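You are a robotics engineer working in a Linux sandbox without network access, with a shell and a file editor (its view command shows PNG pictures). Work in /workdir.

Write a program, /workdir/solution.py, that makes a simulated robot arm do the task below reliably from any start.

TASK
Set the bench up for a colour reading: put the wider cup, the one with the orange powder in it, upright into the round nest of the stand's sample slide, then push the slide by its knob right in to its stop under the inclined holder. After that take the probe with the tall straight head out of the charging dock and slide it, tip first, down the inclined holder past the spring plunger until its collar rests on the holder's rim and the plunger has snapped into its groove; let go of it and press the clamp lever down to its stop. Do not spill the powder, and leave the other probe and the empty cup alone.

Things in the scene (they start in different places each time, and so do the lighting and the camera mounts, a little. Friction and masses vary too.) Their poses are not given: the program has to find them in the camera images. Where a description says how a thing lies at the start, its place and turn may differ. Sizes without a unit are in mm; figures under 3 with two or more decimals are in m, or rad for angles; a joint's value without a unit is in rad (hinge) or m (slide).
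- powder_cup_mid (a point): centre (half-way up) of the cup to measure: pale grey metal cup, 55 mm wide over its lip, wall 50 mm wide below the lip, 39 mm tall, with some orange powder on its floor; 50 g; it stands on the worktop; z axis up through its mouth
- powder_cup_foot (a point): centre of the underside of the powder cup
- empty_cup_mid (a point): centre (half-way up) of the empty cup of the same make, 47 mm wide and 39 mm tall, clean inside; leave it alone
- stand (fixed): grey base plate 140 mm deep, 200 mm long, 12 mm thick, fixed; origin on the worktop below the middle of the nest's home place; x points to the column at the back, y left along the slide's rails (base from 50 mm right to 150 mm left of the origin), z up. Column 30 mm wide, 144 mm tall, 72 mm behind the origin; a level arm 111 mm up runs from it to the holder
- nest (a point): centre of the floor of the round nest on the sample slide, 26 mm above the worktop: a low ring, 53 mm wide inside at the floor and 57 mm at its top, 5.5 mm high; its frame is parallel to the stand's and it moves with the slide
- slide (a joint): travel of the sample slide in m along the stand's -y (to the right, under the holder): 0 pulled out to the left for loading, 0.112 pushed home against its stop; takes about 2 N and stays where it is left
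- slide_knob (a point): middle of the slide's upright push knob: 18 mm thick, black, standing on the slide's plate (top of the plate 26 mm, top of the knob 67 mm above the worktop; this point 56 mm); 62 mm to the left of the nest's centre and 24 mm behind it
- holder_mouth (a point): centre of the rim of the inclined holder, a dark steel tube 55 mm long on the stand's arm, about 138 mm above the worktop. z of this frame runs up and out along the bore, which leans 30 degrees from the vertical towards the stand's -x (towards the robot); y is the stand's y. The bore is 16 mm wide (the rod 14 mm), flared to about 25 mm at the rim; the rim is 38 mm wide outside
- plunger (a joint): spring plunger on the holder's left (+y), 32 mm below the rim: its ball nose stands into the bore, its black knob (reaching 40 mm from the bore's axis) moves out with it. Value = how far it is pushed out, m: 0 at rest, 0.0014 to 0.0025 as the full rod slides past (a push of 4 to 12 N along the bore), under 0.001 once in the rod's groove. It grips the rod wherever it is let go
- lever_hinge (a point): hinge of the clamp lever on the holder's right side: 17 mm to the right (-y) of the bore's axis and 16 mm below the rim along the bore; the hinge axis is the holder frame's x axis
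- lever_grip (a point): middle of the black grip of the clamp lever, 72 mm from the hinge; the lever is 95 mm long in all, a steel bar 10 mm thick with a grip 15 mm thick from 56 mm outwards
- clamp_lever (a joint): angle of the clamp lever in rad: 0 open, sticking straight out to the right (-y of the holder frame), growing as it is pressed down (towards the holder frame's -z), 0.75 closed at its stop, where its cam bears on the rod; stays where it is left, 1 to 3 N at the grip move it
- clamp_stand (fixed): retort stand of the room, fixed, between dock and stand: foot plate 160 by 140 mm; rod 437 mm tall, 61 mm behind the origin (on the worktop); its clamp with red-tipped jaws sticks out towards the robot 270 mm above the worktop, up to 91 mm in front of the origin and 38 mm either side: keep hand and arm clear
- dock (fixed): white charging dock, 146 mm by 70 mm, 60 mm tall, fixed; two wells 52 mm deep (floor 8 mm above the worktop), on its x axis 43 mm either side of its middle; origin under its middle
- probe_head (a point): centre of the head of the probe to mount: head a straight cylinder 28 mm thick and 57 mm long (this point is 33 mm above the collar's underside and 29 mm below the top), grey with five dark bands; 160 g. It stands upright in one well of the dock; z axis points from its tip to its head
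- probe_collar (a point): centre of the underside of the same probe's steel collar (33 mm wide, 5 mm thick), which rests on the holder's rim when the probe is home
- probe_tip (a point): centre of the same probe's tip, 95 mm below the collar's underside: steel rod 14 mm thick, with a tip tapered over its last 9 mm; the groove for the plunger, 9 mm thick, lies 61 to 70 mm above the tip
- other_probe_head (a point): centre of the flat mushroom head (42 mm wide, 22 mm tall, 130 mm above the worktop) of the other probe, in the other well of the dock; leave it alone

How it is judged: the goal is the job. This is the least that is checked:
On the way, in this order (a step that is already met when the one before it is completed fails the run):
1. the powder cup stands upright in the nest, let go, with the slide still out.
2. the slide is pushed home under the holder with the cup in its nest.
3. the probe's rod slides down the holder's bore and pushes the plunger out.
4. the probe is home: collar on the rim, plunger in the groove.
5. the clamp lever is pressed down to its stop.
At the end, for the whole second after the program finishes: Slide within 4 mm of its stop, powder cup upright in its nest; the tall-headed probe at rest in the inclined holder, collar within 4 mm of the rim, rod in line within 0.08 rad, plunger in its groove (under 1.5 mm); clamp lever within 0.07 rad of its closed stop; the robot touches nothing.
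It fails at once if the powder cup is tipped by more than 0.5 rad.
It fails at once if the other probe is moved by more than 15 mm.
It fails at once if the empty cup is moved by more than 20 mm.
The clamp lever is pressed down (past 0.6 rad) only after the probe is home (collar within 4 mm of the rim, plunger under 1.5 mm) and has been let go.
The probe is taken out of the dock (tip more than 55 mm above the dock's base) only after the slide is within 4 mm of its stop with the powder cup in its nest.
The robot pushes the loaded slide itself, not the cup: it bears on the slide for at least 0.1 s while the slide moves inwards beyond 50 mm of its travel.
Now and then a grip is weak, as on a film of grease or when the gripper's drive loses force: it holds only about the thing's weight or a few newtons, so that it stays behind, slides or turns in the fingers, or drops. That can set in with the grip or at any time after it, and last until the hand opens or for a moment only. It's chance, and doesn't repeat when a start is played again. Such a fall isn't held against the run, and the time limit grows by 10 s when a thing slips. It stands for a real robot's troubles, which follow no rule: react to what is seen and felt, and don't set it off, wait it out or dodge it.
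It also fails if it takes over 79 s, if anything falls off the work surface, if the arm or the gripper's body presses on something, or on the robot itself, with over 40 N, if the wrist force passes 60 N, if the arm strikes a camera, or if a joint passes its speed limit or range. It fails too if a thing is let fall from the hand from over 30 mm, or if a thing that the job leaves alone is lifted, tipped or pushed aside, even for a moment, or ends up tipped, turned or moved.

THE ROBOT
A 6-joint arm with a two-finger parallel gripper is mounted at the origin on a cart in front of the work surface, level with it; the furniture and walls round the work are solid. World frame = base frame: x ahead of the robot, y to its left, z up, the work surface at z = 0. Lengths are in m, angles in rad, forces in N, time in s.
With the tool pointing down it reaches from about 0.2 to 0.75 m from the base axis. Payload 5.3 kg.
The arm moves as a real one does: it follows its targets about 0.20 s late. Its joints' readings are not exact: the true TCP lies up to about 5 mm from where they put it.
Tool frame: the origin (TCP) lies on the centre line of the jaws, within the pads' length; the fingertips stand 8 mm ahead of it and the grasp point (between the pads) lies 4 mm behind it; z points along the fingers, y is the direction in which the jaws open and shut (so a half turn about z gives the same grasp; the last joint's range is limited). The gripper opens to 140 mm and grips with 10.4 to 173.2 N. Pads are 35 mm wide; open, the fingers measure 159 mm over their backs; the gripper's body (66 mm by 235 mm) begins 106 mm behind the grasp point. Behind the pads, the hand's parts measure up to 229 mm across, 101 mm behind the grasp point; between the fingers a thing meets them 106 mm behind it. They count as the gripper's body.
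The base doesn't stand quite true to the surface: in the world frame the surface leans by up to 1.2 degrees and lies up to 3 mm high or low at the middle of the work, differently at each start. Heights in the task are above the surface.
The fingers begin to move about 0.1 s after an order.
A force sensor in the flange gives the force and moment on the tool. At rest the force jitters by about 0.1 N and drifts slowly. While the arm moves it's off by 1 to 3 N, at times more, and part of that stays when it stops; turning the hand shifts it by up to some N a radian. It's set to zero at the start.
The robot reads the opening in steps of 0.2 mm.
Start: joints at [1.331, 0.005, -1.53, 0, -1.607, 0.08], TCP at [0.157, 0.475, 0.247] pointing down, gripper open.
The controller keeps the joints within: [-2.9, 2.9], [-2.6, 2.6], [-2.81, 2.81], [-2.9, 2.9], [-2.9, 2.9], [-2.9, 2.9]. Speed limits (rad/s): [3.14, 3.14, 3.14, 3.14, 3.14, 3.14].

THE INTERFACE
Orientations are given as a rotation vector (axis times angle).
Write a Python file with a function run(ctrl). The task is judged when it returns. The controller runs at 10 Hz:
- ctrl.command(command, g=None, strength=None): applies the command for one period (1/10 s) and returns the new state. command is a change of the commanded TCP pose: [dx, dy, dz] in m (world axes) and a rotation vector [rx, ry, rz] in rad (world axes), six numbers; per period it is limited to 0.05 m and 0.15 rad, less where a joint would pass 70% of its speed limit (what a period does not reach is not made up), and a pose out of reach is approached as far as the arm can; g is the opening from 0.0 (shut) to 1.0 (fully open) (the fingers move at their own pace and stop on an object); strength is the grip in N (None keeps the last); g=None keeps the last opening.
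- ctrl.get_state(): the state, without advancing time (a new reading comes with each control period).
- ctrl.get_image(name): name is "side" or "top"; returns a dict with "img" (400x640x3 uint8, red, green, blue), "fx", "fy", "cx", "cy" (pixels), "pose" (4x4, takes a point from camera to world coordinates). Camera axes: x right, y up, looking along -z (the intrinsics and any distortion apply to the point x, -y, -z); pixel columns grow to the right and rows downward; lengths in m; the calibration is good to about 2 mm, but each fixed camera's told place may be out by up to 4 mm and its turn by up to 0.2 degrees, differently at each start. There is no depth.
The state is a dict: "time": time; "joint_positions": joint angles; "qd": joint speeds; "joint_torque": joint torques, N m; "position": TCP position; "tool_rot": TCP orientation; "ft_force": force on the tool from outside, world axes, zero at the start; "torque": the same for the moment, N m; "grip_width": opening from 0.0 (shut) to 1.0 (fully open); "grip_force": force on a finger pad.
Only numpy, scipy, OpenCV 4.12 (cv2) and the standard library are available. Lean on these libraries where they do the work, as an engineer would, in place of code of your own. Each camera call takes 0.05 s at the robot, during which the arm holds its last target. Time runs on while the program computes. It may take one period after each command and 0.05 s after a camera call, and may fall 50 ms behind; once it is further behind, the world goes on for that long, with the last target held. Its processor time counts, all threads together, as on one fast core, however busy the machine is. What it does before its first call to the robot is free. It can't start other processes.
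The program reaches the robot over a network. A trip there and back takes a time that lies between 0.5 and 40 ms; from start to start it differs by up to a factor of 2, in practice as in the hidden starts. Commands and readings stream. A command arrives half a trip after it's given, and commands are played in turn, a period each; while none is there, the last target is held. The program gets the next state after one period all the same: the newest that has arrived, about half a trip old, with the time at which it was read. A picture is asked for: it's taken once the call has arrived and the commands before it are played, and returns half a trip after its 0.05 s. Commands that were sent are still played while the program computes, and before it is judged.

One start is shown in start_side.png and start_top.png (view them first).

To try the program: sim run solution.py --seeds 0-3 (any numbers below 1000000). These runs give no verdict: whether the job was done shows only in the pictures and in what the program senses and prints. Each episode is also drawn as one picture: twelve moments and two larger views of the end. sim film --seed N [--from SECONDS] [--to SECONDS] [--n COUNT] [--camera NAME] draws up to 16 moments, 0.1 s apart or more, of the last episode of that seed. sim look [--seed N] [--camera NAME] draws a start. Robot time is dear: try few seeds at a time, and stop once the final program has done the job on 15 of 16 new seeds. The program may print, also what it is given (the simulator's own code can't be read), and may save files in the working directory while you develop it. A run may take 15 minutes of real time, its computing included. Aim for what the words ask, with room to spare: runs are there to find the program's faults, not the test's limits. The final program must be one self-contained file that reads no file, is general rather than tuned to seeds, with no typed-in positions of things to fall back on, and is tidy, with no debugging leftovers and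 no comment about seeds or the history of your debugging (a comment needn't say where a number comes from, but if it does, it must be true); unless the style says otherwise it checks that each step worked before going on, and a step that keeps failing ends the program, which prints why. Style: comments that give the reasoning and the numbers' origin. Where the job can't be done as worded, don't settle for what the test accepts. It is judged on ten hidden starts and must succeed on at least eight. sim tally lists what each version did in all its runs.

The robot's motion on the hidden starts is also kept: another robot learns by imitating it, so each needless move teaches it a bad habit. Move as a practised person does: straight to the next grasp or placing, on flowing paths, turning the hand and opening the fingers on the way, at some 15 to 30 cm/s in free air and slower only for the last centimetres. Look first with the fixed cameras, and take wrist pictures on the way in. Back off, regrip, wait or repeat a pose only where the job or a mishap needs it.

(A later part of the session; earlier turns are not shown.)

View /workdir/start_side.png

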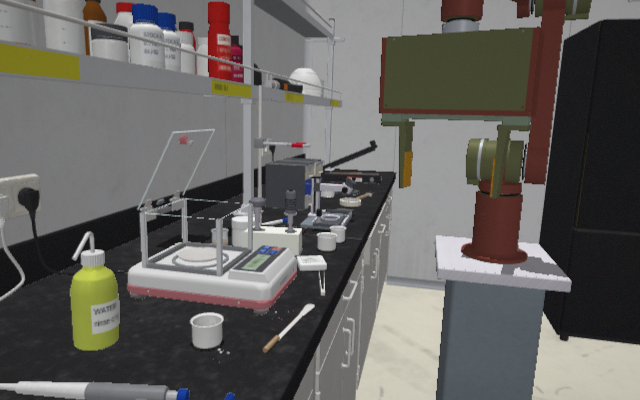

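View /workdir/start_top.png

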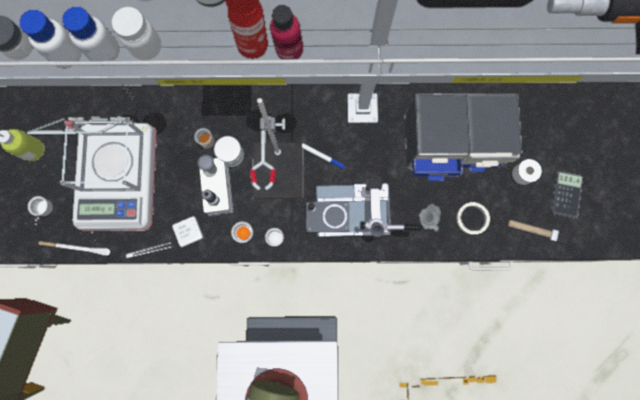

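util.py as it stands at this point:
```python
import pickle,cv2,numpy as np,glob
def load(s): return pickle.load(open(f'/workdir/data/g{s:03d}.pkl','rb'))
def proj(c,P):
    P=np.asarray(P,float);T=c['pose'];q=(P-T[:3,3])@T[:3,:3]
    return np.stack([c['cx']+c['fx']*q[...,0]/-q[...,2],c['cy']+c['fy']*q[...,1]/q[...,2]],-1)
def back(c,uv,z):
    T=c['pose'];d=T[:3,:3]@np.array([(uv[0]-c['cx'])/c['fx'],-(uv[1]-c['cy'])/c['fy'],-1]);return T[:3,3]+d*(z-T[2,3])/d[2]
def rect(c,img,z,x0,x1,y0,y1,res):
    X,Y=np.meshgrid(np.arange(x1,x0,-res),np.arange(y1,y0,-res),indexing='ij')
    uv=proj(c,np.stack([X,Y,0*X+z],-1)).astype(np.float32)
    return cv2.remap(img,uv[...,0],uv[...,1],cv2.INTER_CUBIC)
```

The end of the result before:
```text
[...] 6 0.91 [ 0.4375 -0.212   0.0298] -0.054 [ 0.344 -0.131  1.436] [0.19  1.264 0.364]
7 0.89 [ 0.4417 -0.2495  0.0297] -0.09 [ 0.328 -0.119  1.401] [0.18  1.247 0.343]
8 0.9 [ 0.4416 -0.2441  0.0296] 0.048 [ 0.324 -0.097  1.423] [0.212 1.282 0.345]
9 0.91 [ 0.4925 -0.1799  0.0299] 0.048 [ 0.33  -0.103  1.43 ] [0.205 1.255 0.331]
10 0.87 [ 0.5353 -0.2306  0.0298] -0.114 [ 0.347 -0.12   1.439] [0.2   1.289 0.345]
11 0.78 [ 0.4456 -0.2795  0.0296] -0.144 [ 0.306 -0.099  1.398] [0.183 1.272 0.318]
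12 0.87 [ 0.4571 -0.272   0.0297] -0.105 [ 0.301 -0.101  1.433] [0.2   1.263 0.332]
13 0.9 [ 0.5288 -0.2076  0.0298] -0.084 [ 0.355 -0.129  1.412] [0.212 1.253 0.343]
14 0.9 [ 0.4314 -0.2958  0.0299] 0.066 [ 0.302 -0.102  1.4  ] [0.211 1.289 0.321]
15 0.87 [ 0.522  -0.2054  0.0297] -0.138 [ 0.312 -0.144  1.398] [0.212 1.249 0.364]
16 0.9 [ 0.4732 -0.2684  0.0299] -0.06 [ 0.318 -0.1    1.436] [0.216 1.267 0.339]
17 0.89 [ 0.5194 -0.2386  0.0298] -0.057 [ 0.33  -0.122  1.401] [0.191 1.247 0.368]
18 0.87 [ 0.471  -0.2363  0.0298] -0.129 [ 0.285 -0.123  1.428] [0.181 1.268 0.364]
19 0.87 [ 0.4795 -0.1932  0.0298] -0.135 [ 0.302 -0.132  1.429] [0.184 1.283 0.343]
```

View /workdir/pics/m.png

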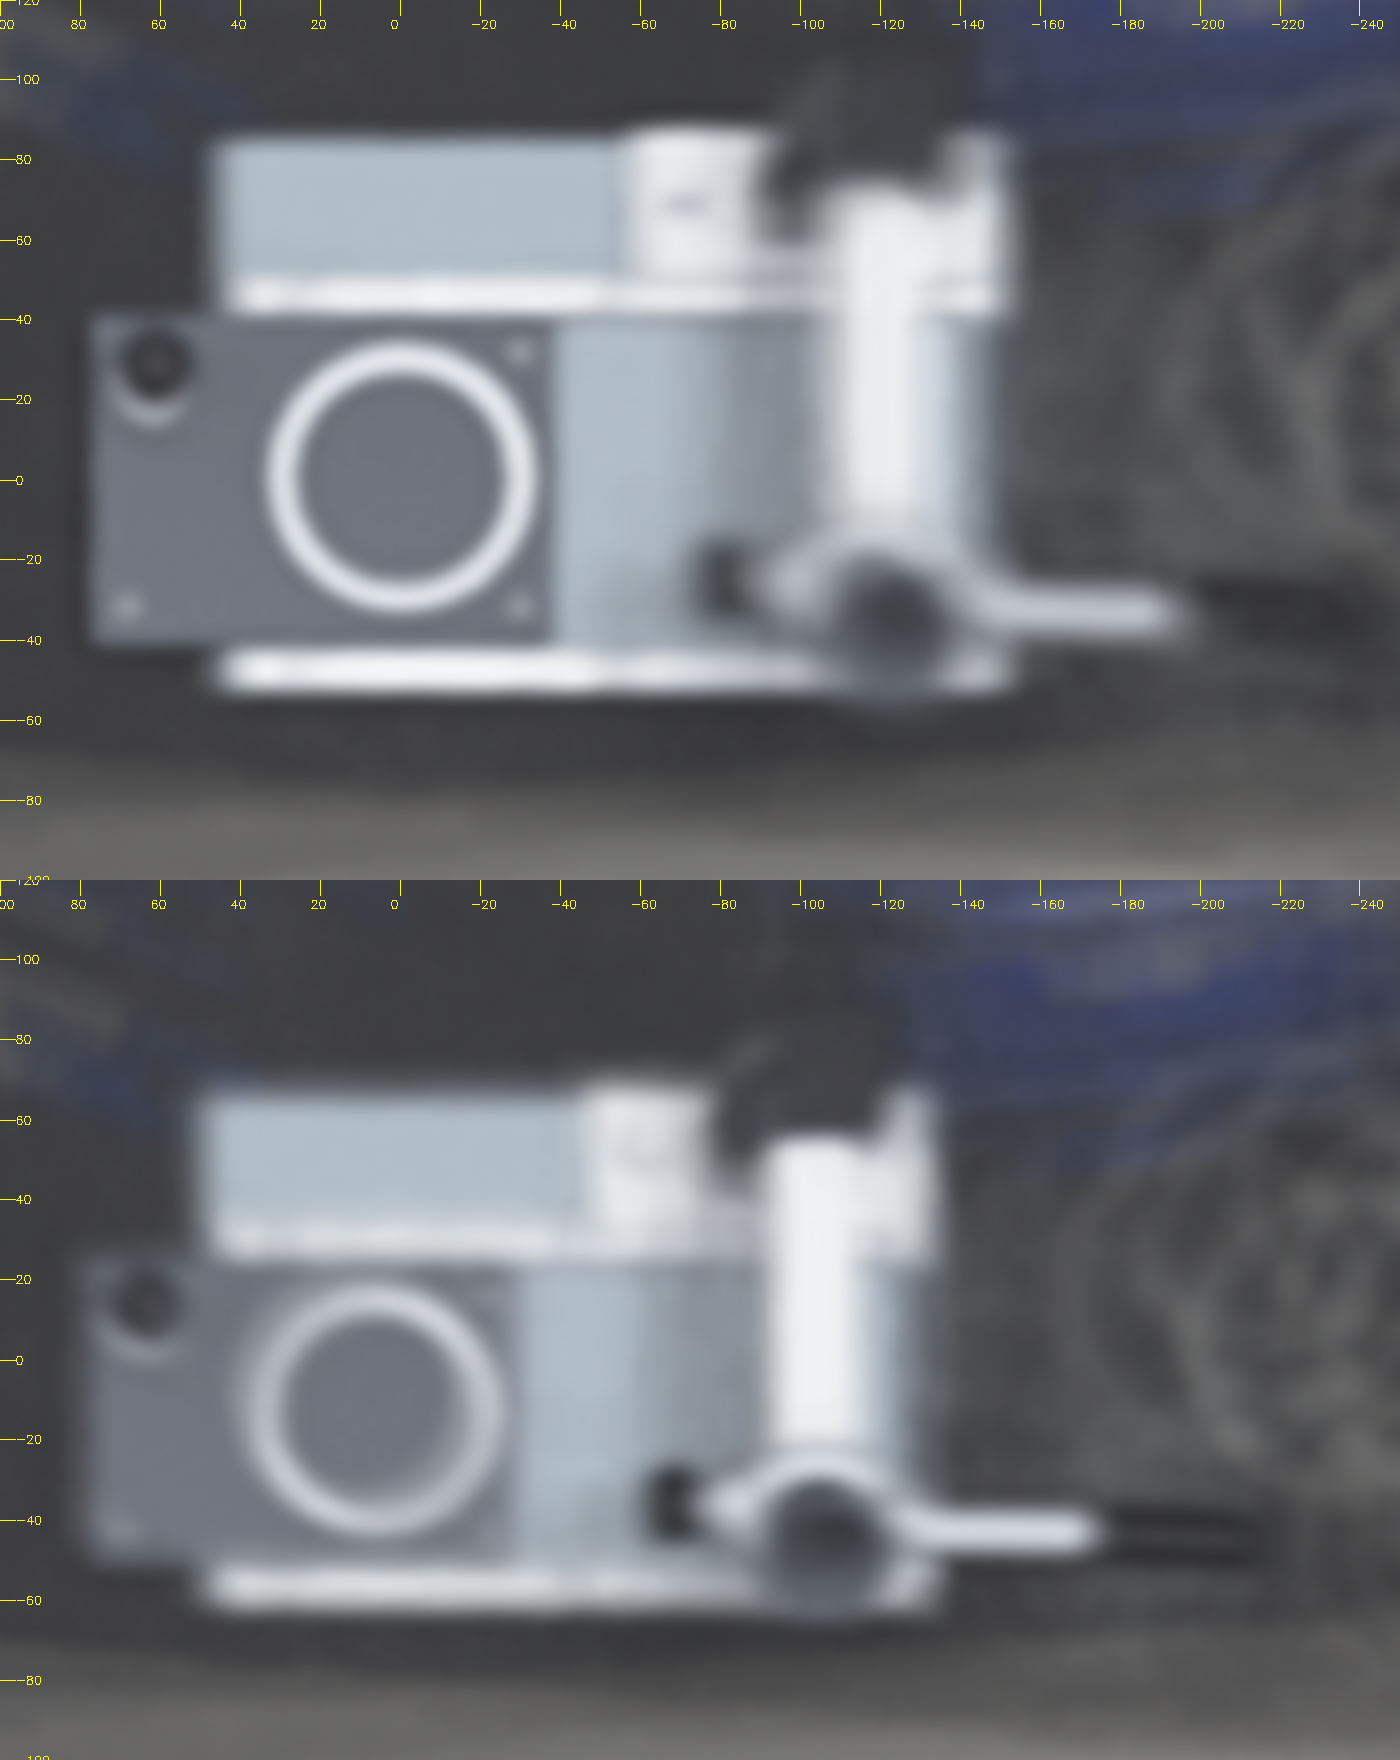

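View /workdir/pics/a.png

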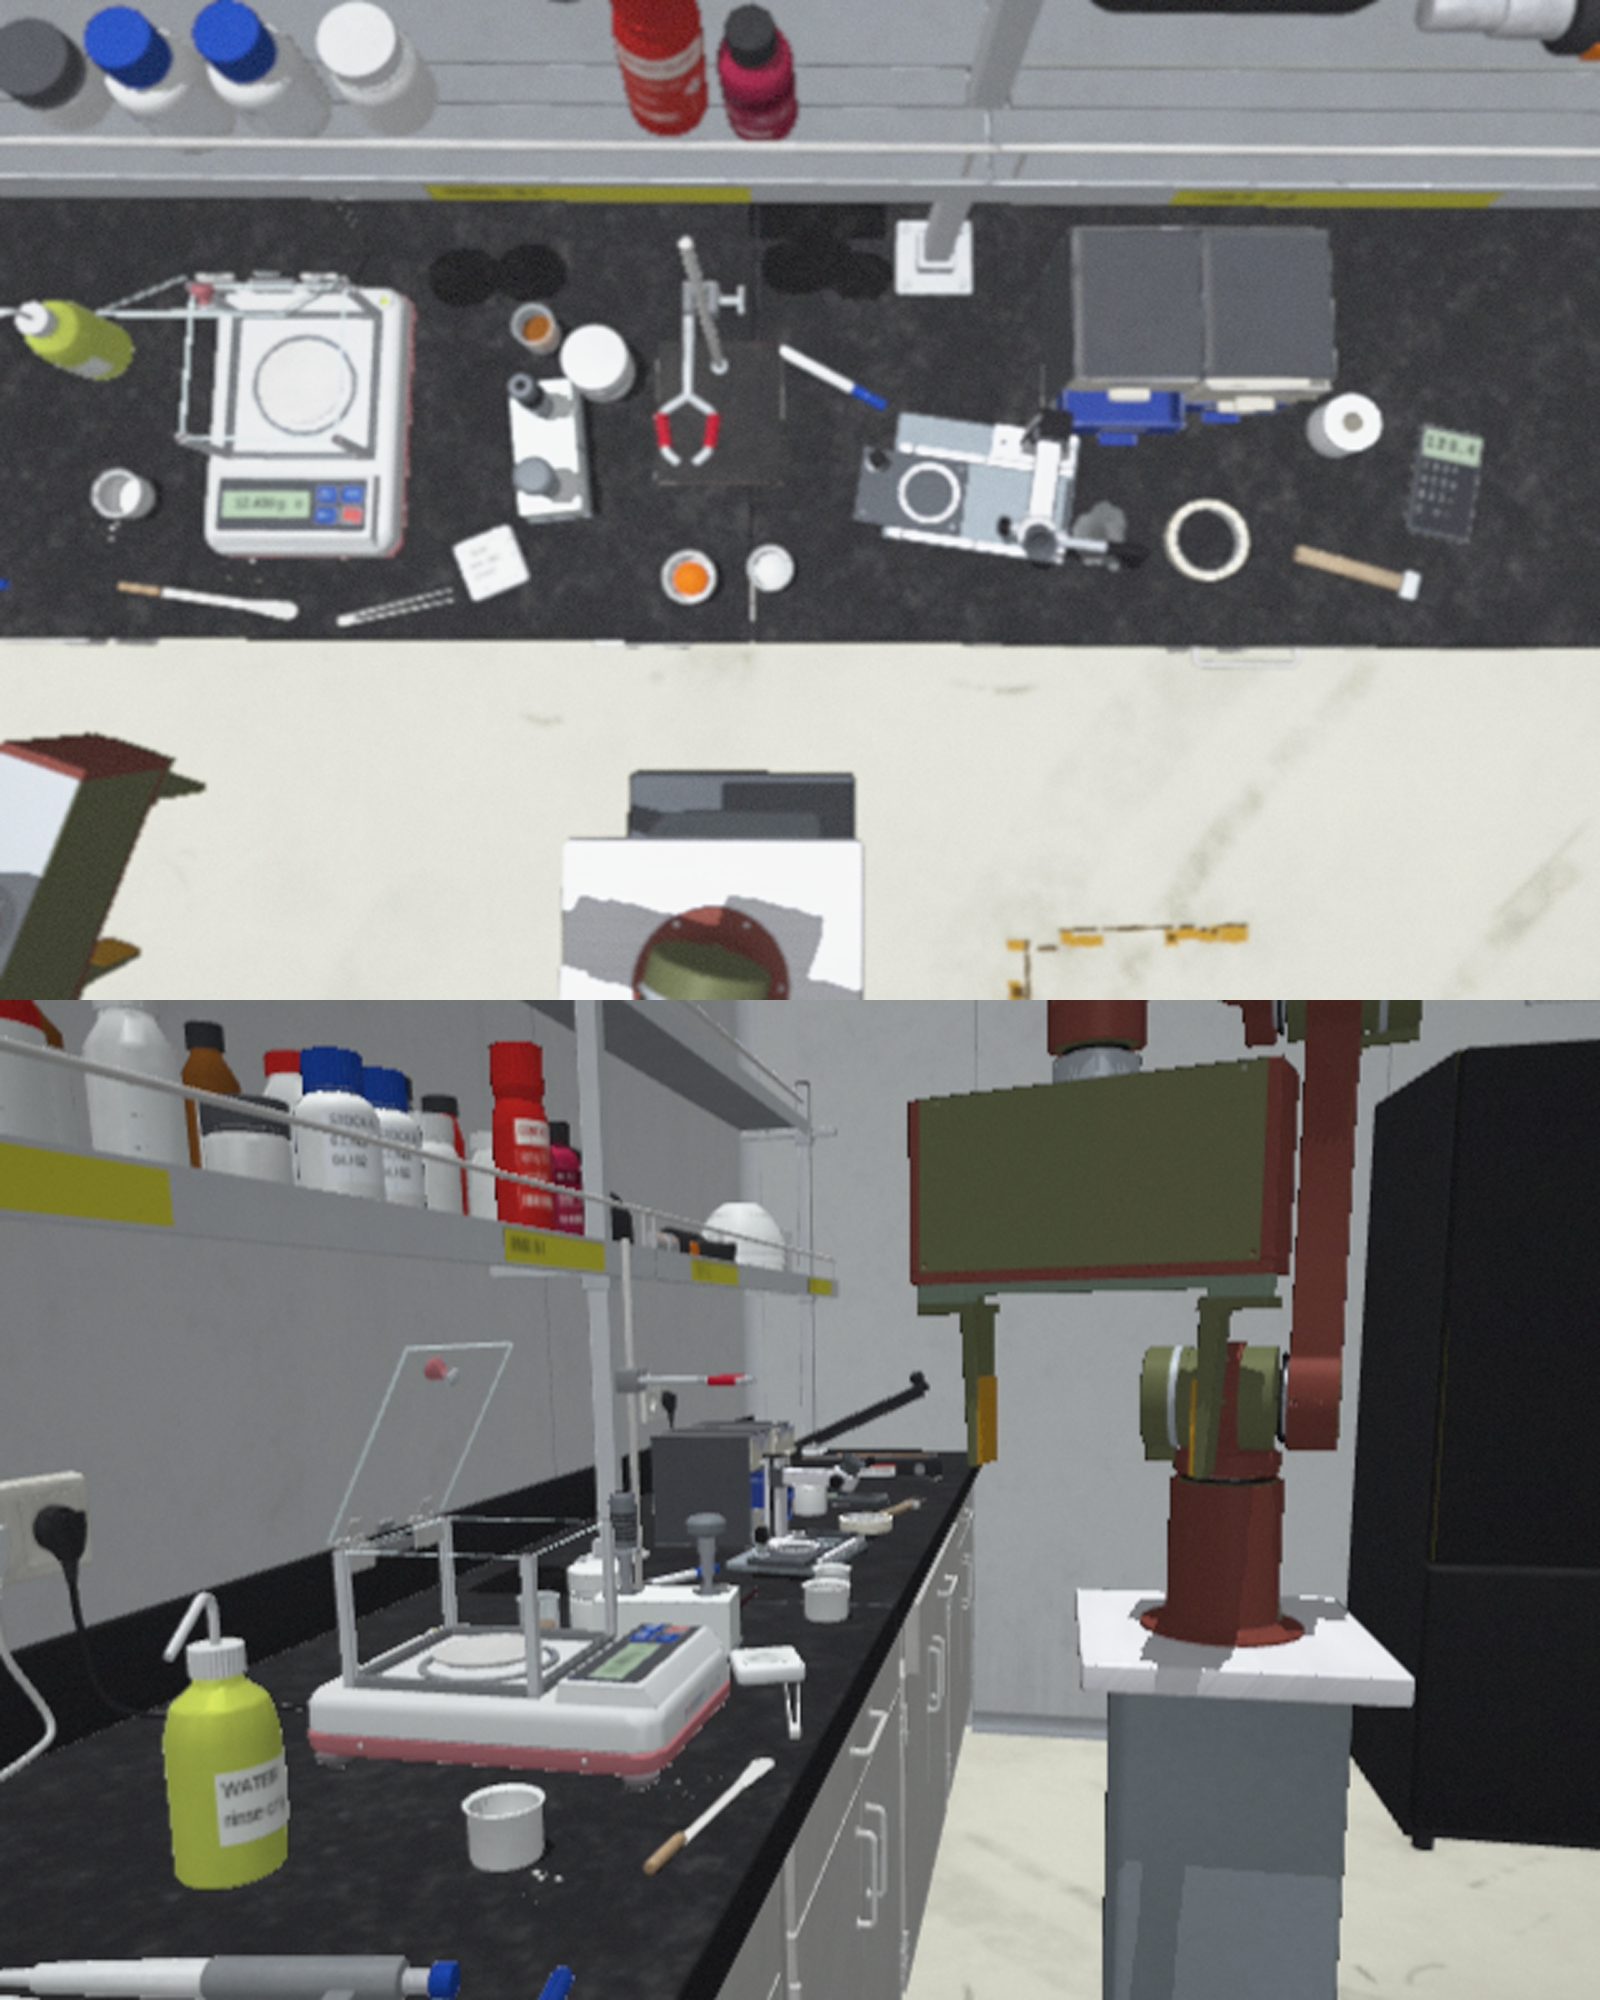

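```bash
cd /workdir; python3 - <<'E'
from util import *
d=load(0);T=d['top'][0];S=d['side'][0]
def ray(c,uv):
    M=c['pose'];v=M[:3,:3]@np.array([(uv[0]-c['cx'])/c['fx'],-(uv[1]-c['cy'])/c['fy'],-1]);return M[:3,3],v/np.linalg.norm(v)
def tri(a,b):
    a=(np.array(a)+.5)/2.5-.5;b=(np.array(b)-[0,1000]+.5)/2.5-.5
    A=0;B=0
    for c,uv in((T,a),(S,b)):
        o,v=ray(c,uv);P=np.eye(3)-np.outer(v,v);A=A+P;B=B+P@o
    p=np.linalg.solve(A,B);return p.round(4),(proj(T,p)-a).round(1)
for n,a,b in [('label R',(750,195),(604,1258)),('label L',(430,192),(505,1246)),('clamp tip',(688,463),(750,1379)),('red',(688,432),(724,1379)),('rodtop',(685,242),(626,1240)),('probe top',(521,388),(623,1495)),('mush',(532,476),(707,1517)),('jar',(594,358),(596,1560)),('tipA',(203,787),(985,1463)),('tipB',(138,952),(1200,1473)),('mouth',(1040,543),(848,1464)),('plknob',(1004,526),(836,1481)),('knob',(878,458),(762,1531))]:
    print(n,*tri(a,b))
# hand at the start, in the plane through the TCP that holds the jaw axis
from scipy.spatial.transform import Rotation as Ro
s=d['s'];R=Ro.from_rotvec(s['tool_rot']).as_matrix();print(R,s['position'])
def hp(b,x=0):
    o,v=ray(S,(np.array(b)-[0,1000]+.5)/2.5-.5);o=R.T@(o-s['position']);v=R.T@v;return (o+v*(x-o[0])/v[0]).round(4)
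for b,x in [((910,1102),.033),((1270,1057),.033),((912,1283),.033),((980,1376),.0175),((980,1463),.0175),((1048,1045),0),((1146,1045),0),((1055,1070),0),((1140,1070),0)]: print(b,hp(b,x))
E
cat > kin.py <<'E'
import numpy as np,pickle
def run(ctrl):
    L=[]
    def go(c,n,g=None):
        for i in range(n):
            s=ctrl.command(np.array(c)/n,g);L.append((np.array(c)/n,s))
    go([0.25,-0.45,0.0,0,0,.32],20,.5);go([0]*6,8)
    im=[ctrl.get_image(n) for n in('top','side')]
    go([0,-.3,0.05,0,-.52,0],15,.2);go([0]*6,8)
    im+=[ctrl.get_image(n) for n in('top','side')]
    go([0,0,0,.3,0,.5],10,0);go([0]*6,8)
    go([0,0.2,0,0,0,0],5,0);go([0]*6,8)
    pickle.dump((L,im),open('/workdir/kin.pkl','wb'))
E
sim run kin.py --seeds 0 --film; ls pics
```

```text
label R [ 0.7152 -0.0552  0.4106] [0.4 0.9]
label L [0.7155 0.2038 0.4134] [0.8 1.3]
clamp tip [0.5187 0.0069 0.2678] [0.1 0.2]
red [0.5482 0.0077 0.2678] [-0.1 -0.2]
rodtop [ 0.6684 -0.0053  0.4283] [0.6 1.5]
probe top [0.6095 0.1848 0.1619] [0.3 0.7]
mush [0.5239 0.1761 0.1394] [0.2 0.9]
jar [0.6631 0.1287 0.0792] [-0.1 -0.4]
tipA [0.2278 0.4435 0.2346] [ 0.  -0.1]
tipB [0.0854 0.4907 0.2364] [ 0.1 -0.4]
mouth [ 0.4641 -0.3334  0.1238] [-0.2 -1. ]
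plknob [ 0.4796 -0.301   0.1041] [0.1 0.5]
knob [ 0.5572 -0.1749  0.0549] [0.2 0.7]
[[ 3.14362945e-01  9.49302791e-01 -3.86666291e-04]
 [ 9.49302390e-01 -3.14363169e-01 -8.77457882e-04]
 [-9.54526857e-04 -9.12229903e-05 -9.99999540e-01]] [0.1570439  0.47443088 0.24603121]
(910, 1102) [ 0.033   0.1171 -0.2364]
(1270, 1057) [ 0.033  -0.1095 -0.2381]
(912, 1283) [ 0.033   0.1158 -0.1167]
(980, 1376) [ 0.0175  0.0716 -0.0526]
(980, 1463) [0.0175 0.071  0.008 ]
(1048, 1045) [ 0.      0.0331 -0.2682]
(1146, 1045) [ 0.     -0.0305 -0.2602]
(1055, 1070) [ 0.      0.0281 -0.252 ]
(1140, 1070) [-0.     -0.0272 -0.2456]
seed 0: ran (9.9 s)
  peaks (forces smoothed over 0.04 s; joint_speed as a share of its limit): {'wrist_N': 4.48, 'joint_speed': 0.27}
seed 0 drawn, picture: /workdir/pics/film_23_0.png
1 run
a.png
all.png
film_23_0.png
look_1.png
look_2.png
m.png
s0.png
s1.png
t0.png
t1.png
```

View /workdir/pics/film_23_0.png

```bash
cd /workdir; python3 - <<'E'
from util import *
from scipy.spatial.transform import Rotation as Ro
from scipy.optimize import least_squares
np.set_printoptions(precision=4,suppress=True,linewidth=200)
L,im=pickle.load(open('kin.pkl','rb'))
cv2.imwrite('pics/a.png',cv2.resize(np.vstack([np.hstack([i['img'] for i in im[k:k+2]]) for k in(0,2)]),None,fx=1.5,fy=1.5,interpolation=cv2.INTER_CUBIC)[...,::-1])
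p=np.array([.15704,.47443,.24603])
for c,s in L:
    p=p+c[:3];print('%.3f'%s['time'],(p-s['position'])*1000,s['joint_positions'].round(2),s['ft_force'].round(2),s['torque'].round(3),round(s['grip_width'],3),round(s['grip_force'],1))
def fk(q,P,sg):
    R=np.eye(3);p=np.zeros(3)
    for ax,qi,t,g in zip('zyyzyz',q,[(0,0,0),(P[0],0,P[1]),(0,0,P[2]),(P[3],P[6],0),(0,0,P[4]),(0,0,0)],sg):
        p=p+R@np.array(t);R=R@Ro.from_euler(ax,qi*g).as_matrix()
    return p+R@[0,0,P[5]],R
import itertools
res=[]
for sg in itertools.product([1],[1,-1],[1,-1],[1,-1],[1,-1],[1]):
    r=least_squares(lambda P:np.concatenate([fk(s['joint_positions'],P,sg)[0]-s['position'] for c,s in L[::4]]),[0,.2,.4,0,.4,.3,0]);res.append((r.cost,sg,r.x))
res.sort(key=lambda r:r[0]);print(res[:2])
s=L[60][1];print(fk(s['joint_positions'],res[0][2],res[0][1])[1].T@Ro.from_rotvec(s['tool_rot']).as_matrix())
E
```

View /workdir/pics/a.png

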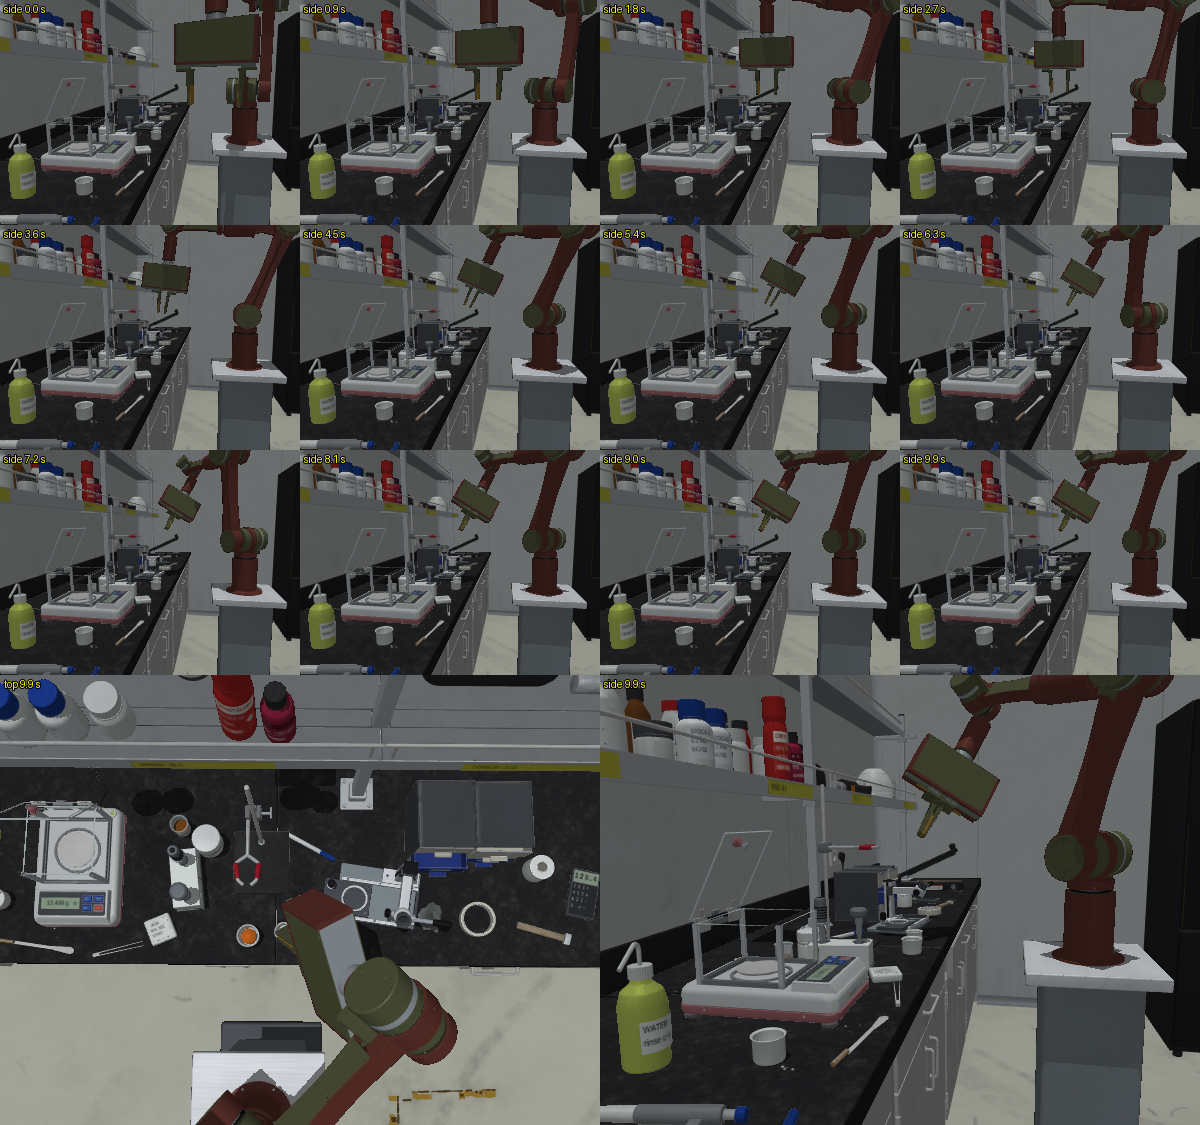

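```text
0.083 [ 12.4961 -22.497    0.0053] [ 1.33  0.01 -1.53  0.   -1.61  0.08] [-0.17 -0.31  0.06] [-0.005 -0.008  0.007] 1.0 0.0
0.183 [ 22.1941 -41.5331  -0.6794] [ 1.32 -0.   -1.54  0.   -1.61  0.07] [-1.87  3.68  0.84] [ 0.306  0.168 -0.004] 0.941 0.0
0.283 [ 26.3707 -50.2438  -0.9141] [ 1.3  -0.03 -1.56  0.   -1.61  0.03] [-0.7   0.22 -0.28] [ 0.1    0.093 -0.011] 0.752 0.0
0.383 [ 27.6113 -54.4091  -1.2334] [ 1.27 -0.06 -1.6   0.   -1.61 -0.01] [-1.71  1.05  0.74] [0.065 0.049 0.001] 0.555 0.0
0.483 [ 27.5552 -56.8406  -1.5132] [ 1.23 -0.1  -1.63  0.   -1.61 -0.07] [-0.39  0.4  -0.04] [ 0.021  0.041 -0.001] 0.506 0.0
0.583 [ 27.4686 -57.2929  -1.6911] [ 1.18 -0.14 -1.66  0.   -1.61 -0.13] [-2.42  0.83 -0.89] [ 0.015  0.055 -0.01 ] 0.502 0.0
0.683 [ 27.2518 -57.4398  -1.7891] [ 1.14 -0.17 -1.69  0.   -1.61 -0.19] [-2.29  1.01  0.17] [0.005 0.047 0.004] 0.5 0.0
0.783 [ 26.9965 -57.4694  -1.8471] [ 1.09 -0.2  -1.72  0.   -1.62 -0.26] [-2.22  0.92  0.11] [ 0.017  0.067 -0.008] 0.5 0.0
0.883 [ 26.74   -57.4369  -1.8767] [ 1.03 -0.23 -1.74  0.   -1.62 -0.33] [-1.96  0.07 -0.5 ] [-0.003  0.062  0.012] 0.5 0.0
0.983 [ 26.484  -57.3895  -1.8939] [ 0.98 -0.26 -1.76  0.   -1.63 -0.4 ] [-1.84  0.16 -0.85] [ 0.008  0.052 -0.009] 0.5 0.0
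1.083 [ 26.2384 -57.3218  -1.8999] [ 0.92 -0.28 -1.78  0.   -1.63 -0.47] [-1.64  1.44  0.22] [0.003 0.064 0.002] 0.5 0.0
1.183 [ 26.0013 -57.2495  -1.9035] [ 0.85 -0.3  -1.79  0.   -1.64 -0.55] [-1.2   0.28 -0.08] [ 0.019  0.067 -0.   ] 0.5 0.0
1.283 [ 25.7762 -57.169   -1.9022] [ 0.79 -0.31 -1.8   0.   -1.64 -0.63] [-2.51  0.67  0.11] [0.014 0.081 0.006] 0.5 0.0
1.383 [ 25.5675 -57.0759  -1.8993] [ 0.72 -0.32 -1.81  0.   -1.64 -0.72] [-1.34  1.82 -0.07] [ 0.025  0.072 -0.   ] 0.5 0.0
1.483 [ 25.3794 -56.9791  -1.8994] [ 0.65 -0.32 -1.81  0.   -1.64 -0.8 ] [-1.81  0.89  0.35] [0.011 0.104 0.006] 0.5 0.0
1.583 [ 25.3742 -56.7534  -1.9011] [ 0.58 -0.32 -1.82  0.   -1.64 -0.89] [-1.32  1.74  0.43] [0.06  0.025 0.006] 0.5 0.0
1.683 [ 26.7624 -55.7741  -1.8619] [ 0.51 -0.32 -1.82  0.   -1.64 -0.97] [-2.47  0.59  0.99] [0.008 0.099 0.011] 0.5 0.0
1.783 [ 29.0831 -54.6443  -0.7197] [ 0.45 -0.32 -1.81  0.   -1.64 -1.06] [-4.1   0.95 -0.81] [0.015 0.129 0.009] 0.5 0.0
1.883 [ 30.6529 -54.1724  -0.6991] [ 0.38 -0.31 -1.8   0.   -1.64 -1.14] [-1.93  0.34 -0.49] [0.029 0.085 0.001] 0.5 0.0
1.983 [ 32.1862 -53.9364  -0.8346] [ 0.31 -0.29 -1.79  0.   -1.64 -1.22] [-3.   -0.11 -0.25] [-0.001  0.158  0.012] 0.5 0.0
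2.083 [ 19.6742 -31.8752  -0.9605] [ 0.25 -0.27 -1.77  0.   -1.64 -1.3 ] [-2.09 -1.05  0.04] [-0.133  0.    -0.007] 0.5 0.0
2.183 [ 10.6324 -14.9154  -0.8374] [ 0.2  -0.25 -1.76  0.   -1.64 -1.36] [-2.32 -1.08 -0.27] [-0.198 -0.023  0.015] 0.5 0.0
2.283 [ 6.2305 -6.3865 -0.7624] [ 0.18 -0.24 -1.75  0.   -1.63 -1.39] [-2.5  -0.11  0.02] [-0.091  0.071  0.005] 0.5 0.0
2.383 [ 3.3408 -2.8681 -0.8224] [ 0.17 -0.23 -1.75  0.   -1.63 -1.4 ] [-2.86 -0.14 -0.71] [-0.026  0.086 -0.005] 0.5 0.0
2.483 [ 1.7673 -1.4707 -0.766 ] [ 0.16 -0.23 -1.74  0.   -1.63 -1.41] [-2.99  0.11 -0.36] [-0.008  0.099  0.009] 0.5 0.0
2.583 [ 0.9283 -0.8954 -0.6413] [ 0.16 -0.23 -1.74  0.   -1.63 -1.41] [-2.58  0.44 -0.26] [0.026 0.092 0.006] 0.5 0.0
2.683 [ 0.4695 -0.6304 -0.5314] [ 0.16 -0.23 -1.74  0.   -1.63 -1.41] [-2.85  0.26 -0.34] [ 0.02   0.104 -0.002] 0.5 0.0
2.783 [ 0.2175 -0.488  -0.4607] [ 0.16 -0.23 -1.74  0.   -1.63 -1.41] [-2.48  0.38 -0.76] [0.018 0.118 0.011] 0.5 0.0
3.075 [ -0.0906 -20.2581   2.9052] [ 0.16 -0.23 -1.74  0.   -1.63 -1.41] [-3.17  1.6  -0.26] [0.144 0.162 0.004] 0.5 0.0
3.175 [ -2.3588 -35.9058   5.1883] [ 0.15 -0.23 -1.74  0.   -1.62 -1.42] [-1.64  2.44 -0.64] [ 0.248 -0.013  0.005] 0.441 0.0
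3.275 [ -2.9979 -43.7548   6.1655] [ 0.12 -0.26 -1.76  0.   -1.61 -1.45] [-2.29  1.69 -0.1 ] [0.137 0.154 0.029] 0.261 0.0
3.375 [ -3.1051 -46.715    6.513 ] [ 0.08 -0.29 -1.78  0.   -1.59 -1.5 ] [-2.96  0.59 -0.76] [0.09  0.243 0.006] 0.207 0.0
3.475 [ -3.2539 -46.6707   6.3878] [ 0.03 -0.32 -1.8   0.   -1.57 -1.54] [-2.41  1.17 -0.76] [0.075 0.313 0.013] 0.201 0.0
3.575 [ -3.1747 -44.5359   6.0207] [-0.03 -0.35 -1.81  0.   -1.55 -1.6 ] [-2.29 -0.34 -0.55] [-0.017  0.397 -0.004] 0.199 0.0
3.675 [ -2.9542 -44.188    5.9407] [-0.09 -0.38 -1.83  0.01 -1.53 -1.66] [-3.21  0.47 -0.56] [0.063 0.487 0.007] 0.199 0.0
3.775 [ -2.7311 -44.3236   5.9792] [-0.15 -0.4  -1.84  0.03 -1.5  -1.72] [-2.28  0.04 -0.02] [0.052 0.549 0.017] 0.199 0.0
3.875 [ -2.4676 -44.2924   6.0229] [-0.22 -0.42 -1.85  0.05 -1.48 -1.79] [-1.72  0.96 -0.25] [0.046 0.64  0.015] 0.199 0.0
3.975 [ -2.1899 -44.297    6.0958] [-0.29 -0.44 -1.86  0.07 -1.46 -1.86] [-2.47  0.36 -0.63] [0.046 0.71  0.003] 0.199 0.0
4.075 [ -1.909  -44.3302   6.1934] [-0.36 -0.45 -1.87  0.1  -1.44 -1.93] [-1.88  0.08  0.1 ] [0.036 0.795 0.012] 0.199 0.0
4.175 [ -1.6247 -44.3841   6.3181] [-0.44 -0.45 -1.87  0.14 -1.42 -2.01] [-2.34 -0.26 -0.39] [0.041 0.871 0.01 ] 0.199 0.0
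4.275 [ -1.216  -44.5261   6.6661] [-0.51 -0.45 -1.87  0.18 -1.4  -2.09] [-1.82  0.34 -0.44] [0.033 0.952 0.008] 0.199 0.0
4.375 [ -0.0416 -45.2278   6.8161] [-0.59 -0.45 -1.87  0.22 -1.39 -2.16] [-3.35  1.65  0.4 ] [0.07  1.029 0.028] 0.199 0.0
4.475 [  1.4339 -46.4378   8.4952] [-0.67 -0.45 -1.87  0.27 -1.38 -2.24] [-2.08  1.71 -1.85] [0.071 1.117 0.033] 0.199 0.0
4.575 [  1.7634 -27.0174   5.5805] [-0.74 -0.43 -1.86  0.31 -1.37 -2.32] [-2.61 -0.41 -1.26] [-0.08   1.208 -0.029] 0.199 0.0
4.675 [  1.8081 -12.0011   2.9542] [-0.8  -0.42 -1.86  0.35 -1.36 -2.38] [-2.46 -1.52 -0.89] [-0.11  1.22 -0.07] 0.199 0.0
4.775 [ 2.1697 -4.3345  1.5501] [-0.82 -0.42 -1.85  0.37 -1.36 -2.41] [-2.89 -1.04 -0.77] [-0.041  1.283 -0.034] 0.199 0.0
4.875 [ 1.5407 -1.5709  0.5244] [-0.83 -0.41 -1.85  0.38 -1.36 -2.42] [-2.3  -0.13 -0.9 ] [0.011 1.258 0.003] 0.199 0.0
4.975 [ 0.8546 -0.708  -0.0356] [-0.84 -0.41 -1.85  0.38 -1.36 -2.43] [-2.32  0.26 -1.24] [0.038 1.263 0.01 ] 0.199 0.0
5.075 [ 0.4058 -0.4528 -0.2621] [-0.84 -0.41 -1.85  0.39 -1.36 -2.43] [-2.2   0.24 -1.06] [0.038 1.262 0.032] 0.199 0.0
5.175 [ 0.1311 -0.3862 -0.3491] [-0.84 -0.41 -1.85  0.39 -1.36 -2.43] [-2.59  0.17 -0.88] [0.025 1.262 0.031] 0.199 0.0
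5.275 [-0.0176 -0.3516 -0.3903] [-0.84 -0.41 -1.85  0.39 -1.36 -2.43] [-2.53  0.25 -0.78] [0.031 1.269 0.014] 0.199 0.0
5.558 [-0.1435 -0.1912 -0.4655] [-0.84 -0.41 -1.85  0.39 -1.36 -2.43] [-2.59  1.55 -0.86] [0.152 1.32  0.087] 0.199 0.0
5.658 [-1.8661  2.6601 -1.6829] [-0.85 -0.4  -1.84  0.4  -1.36 -2.45] [-1.46  0.12 -0.21] [-0.034  1.202 -0.025] 0.141 0.0
5.758 [-2.1739  2.5939 -1.6066] [-0.88 -0.37 -1.81  0.43 -1.39 -2.5 ] [-2.58  0.63 -0.45] [-0.012  1.289  0.036] 0.021 0.0
5.858 [-2.2986  2.5638 -1.2529] [-0.91 -0.32 -1.78  0.46 -1.43 -2.56] [-2.85  0.58 -0.24] [-0.141  1.27   0.029] 0.003 0.0
5.958 [-2.3735  2.6705 -0.976 ] [-0.94 -0.28 -1.74  0.49 -1.47 -2.62] [-3.16  0.48 -0.05] [-0.269  1.291  0.044] 0.003 0.0
6.058 [-2.4553  2.7713 -0.8024] [-0.96 -0.23 -1.71  0.52 -1.52 -2.67] [-3.51  0.48  0.22] [-0.355  1.287  0.041] 0.003 0.0
6.158 [-2.5376  2.8466 -0.6897] [-0.98 -0.18 -1.67  0.54 -1.56 -2.72] [-4.41  0.35  0.81] [-0.503  1.27   0.044] 0.003 0.0
6.258 [-2.6172  2.8908 -0.6058] [-1.   -0.13 -1.63  0.56 -1.61 -2.77] [-5.   -0.24  0.75] [-0.616  1.245  0.049] 0.003 0.0
6.358 [-2.6993  2.898  -0.5238] [-1.01 -0.07 -1.58  0.58 -1.66 -2.82] [-4.94 -0.31  0.95] [-0.749  1.227  0.066] 0.003 0.0
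6.458 [-3.1481  2.6732 -0.7505] [-1.02 -0.02 -1.54  0.6  -1.7  -2.85] [-5.88 -0.71  0.59] [-0.867  1.256  0.079] 0.003 0.0
6.558 [-5.0424  1.9225 -2.4436] [-1.02  0.03 -1.49  0.61 -1.75 -2.88] [-6.54 -1.83  0.73] [-0.981  1.169  0.082] 0.003 0.0
6.658 [-6.9141  2.2205 -4.4559] [-1.02  0.07 -1.45  0.62 -1.78 -2.89] [-4.82 -1.69  1.34] [-1.121  1.061  0.031] 0.003 0.0
6.758 [-7.2044  0.8516 -5.6218] [-1.02  0.09 -1.43  0.62 -1.8  -2.9 ] [-5.96 -1.34  1.53] [-1.086  1.092  0.088] 0.003 0.0
6.858 [-7.2669 -0.8804 -6.4052] [-1.02  0.1  -1.43  0.62 -1.81 -2.9 ] [-6.01 -1.24  1.47] [-1.107  1.07   0.088] 0.003 0.0
6.958 [-7.4266 -2.1984 -6.8515] [-1.01  0.1  -1.42  0.62 -1.82 -2.9 ] [-6.09 -1.26  1.56] [-1.102  1.052  0.083] 0.003 0.0
7.058 [-7.5763 -3.1017 -7.0511] [-1.01  0.1  -1.42  0.62 -1.82 -2.9 ] [-5.94 -1.3   1.46] [-1.121  1.072  0.112] 0.003 0.0
7.158 [-7.681  -3.6653 -7.0999] [-1.01  0.1  -1.42  0.62 -1.82 -2.9 ] [-5.88 -0.96  1.85] [-1.12   1.063  0.107] 0.003 0.0
7.258 [-7.7376 -3.9794 -7.0893] [-1.01  0.1  -1.42  0.62 -1.82 -2.9 ] [-6.05 -1.22  1.45] [-1.12   1.05   0.109] 0.003 0.0
7.358 [-7.795  35.8123 -7.0601] [-1.01  0.1  -1.42  0.62 -1.82 -2.9 ] [-6.63 -2.21  1.44] [-1.197  1.152  0.108] 0.003 0.0
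7.458 [-7.0203 66.0288 -6.6485] [-1.    0.09 -1.44  0.62 -1.82 -2.89] [-7.56 -3.07  1.71] [-1.381  1.189  0.092] 0.003 0.0
7.558 [-7.43   80.0311 -6.9688] [-0.97  0.03 -1.49  0.63 -1.81 -2.87] [-5.35 -3.03  1.31] [-1.316  1.035  0.016] 0.003 0.0
7.658 [-8.2845 85.684  -7.8983] [-0.93 -0.04 -1.56  0.63 -1.78 -2.84] [-6.39 -2.54  1.6 ] [-1.216  1.034  0.05 ] 0.003 0.0
7.758 [-8.8171 87.6824 -8.5914] [-0.88 -0.12 -1.63  0.64 -1.76 -2.79] [-6.27 -1.18  2.53] [-1.166  1.029  0.09 ] 0.003 0.0
7.858 [-9.1001 48.4252 -8.9708] [-0.82 -0.2  -1.7   0.64 -1.73 -2.74] [-4.55  0.82  2.66] [-0.958  1.008  0.157] 0.003 0.0
7.958 [-8.3801 18.308  -9.4489] [-0.77 -0.26 -1.75  0.65 -1.71 -2.69] [-6.17  2.39  1.95] [-0.813  1.031  0.258] 0.003 0.0
8.058 [-7.7115  4.4542 -8.8566] [-0.75 -0.29 -1.77  0.65 -1.7  -2.67] [-5.71  0.6   1.45] [-0.973  1.036  0.169] 0.003 0.0
8.158 [-7.7148 -0.6844 -7.8233] [-0.74 -0.3  -1.79  0.65 -1.69 -2.66] [-6.04 -0.93  1.71] [-1.086  1.041  0.105] 0.003 0.0
8.258 [-7.6151 -2.6621 -7.2083] [-0.73 -0.31 -1.79  0.65 -1.69 -2.65] [-5.47 -1.38  1.96] [-1.113  1.058  0.123] 0.003 0.0
8.358 [-7.543  -3.4155 -6.973 ] [-0.73 -0.31 -1.8   0.65 -1.69 -2.65] [-6.   -1.9   2.03] [-1.129  1.062  0.096] 0.003 0.0
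8.458 [-7.5057 -3.7303 -6.9253] [-0.73 -0.31 -1.8   0.65 -1.68 -2.65] [-5.87 -1.39  2.06] [-1.135  1.06   0.095] 0.003 0.0
8.558 [-7.4976 -3.8866 -6.9441] [-0.73 -0.31 -1.8   0.65 -1.68 -2.65] [-5.69 -1.37  2.12] [-1.128  1.064  0.106] 0.003 0.0
[(np.float64(0.002312364084354625), (1, 1, -1, 1, -1, 1), array([ 0.0092,  0.244 ,  0.3931,  0.0021,  0.4875,  0.4195, -0.0358])), (np.float64(0.0025576119607667045), (1, -1, 1, -1, -1, 1), array([ 0.6636,  0.3406, -0.3768,  0.6734,  0.1644, -0.422 , -0.0364]))]
[[-1. -0.  0.]
 [ 0. -1.  0.]
 [ 0.  0.  1.]]
```

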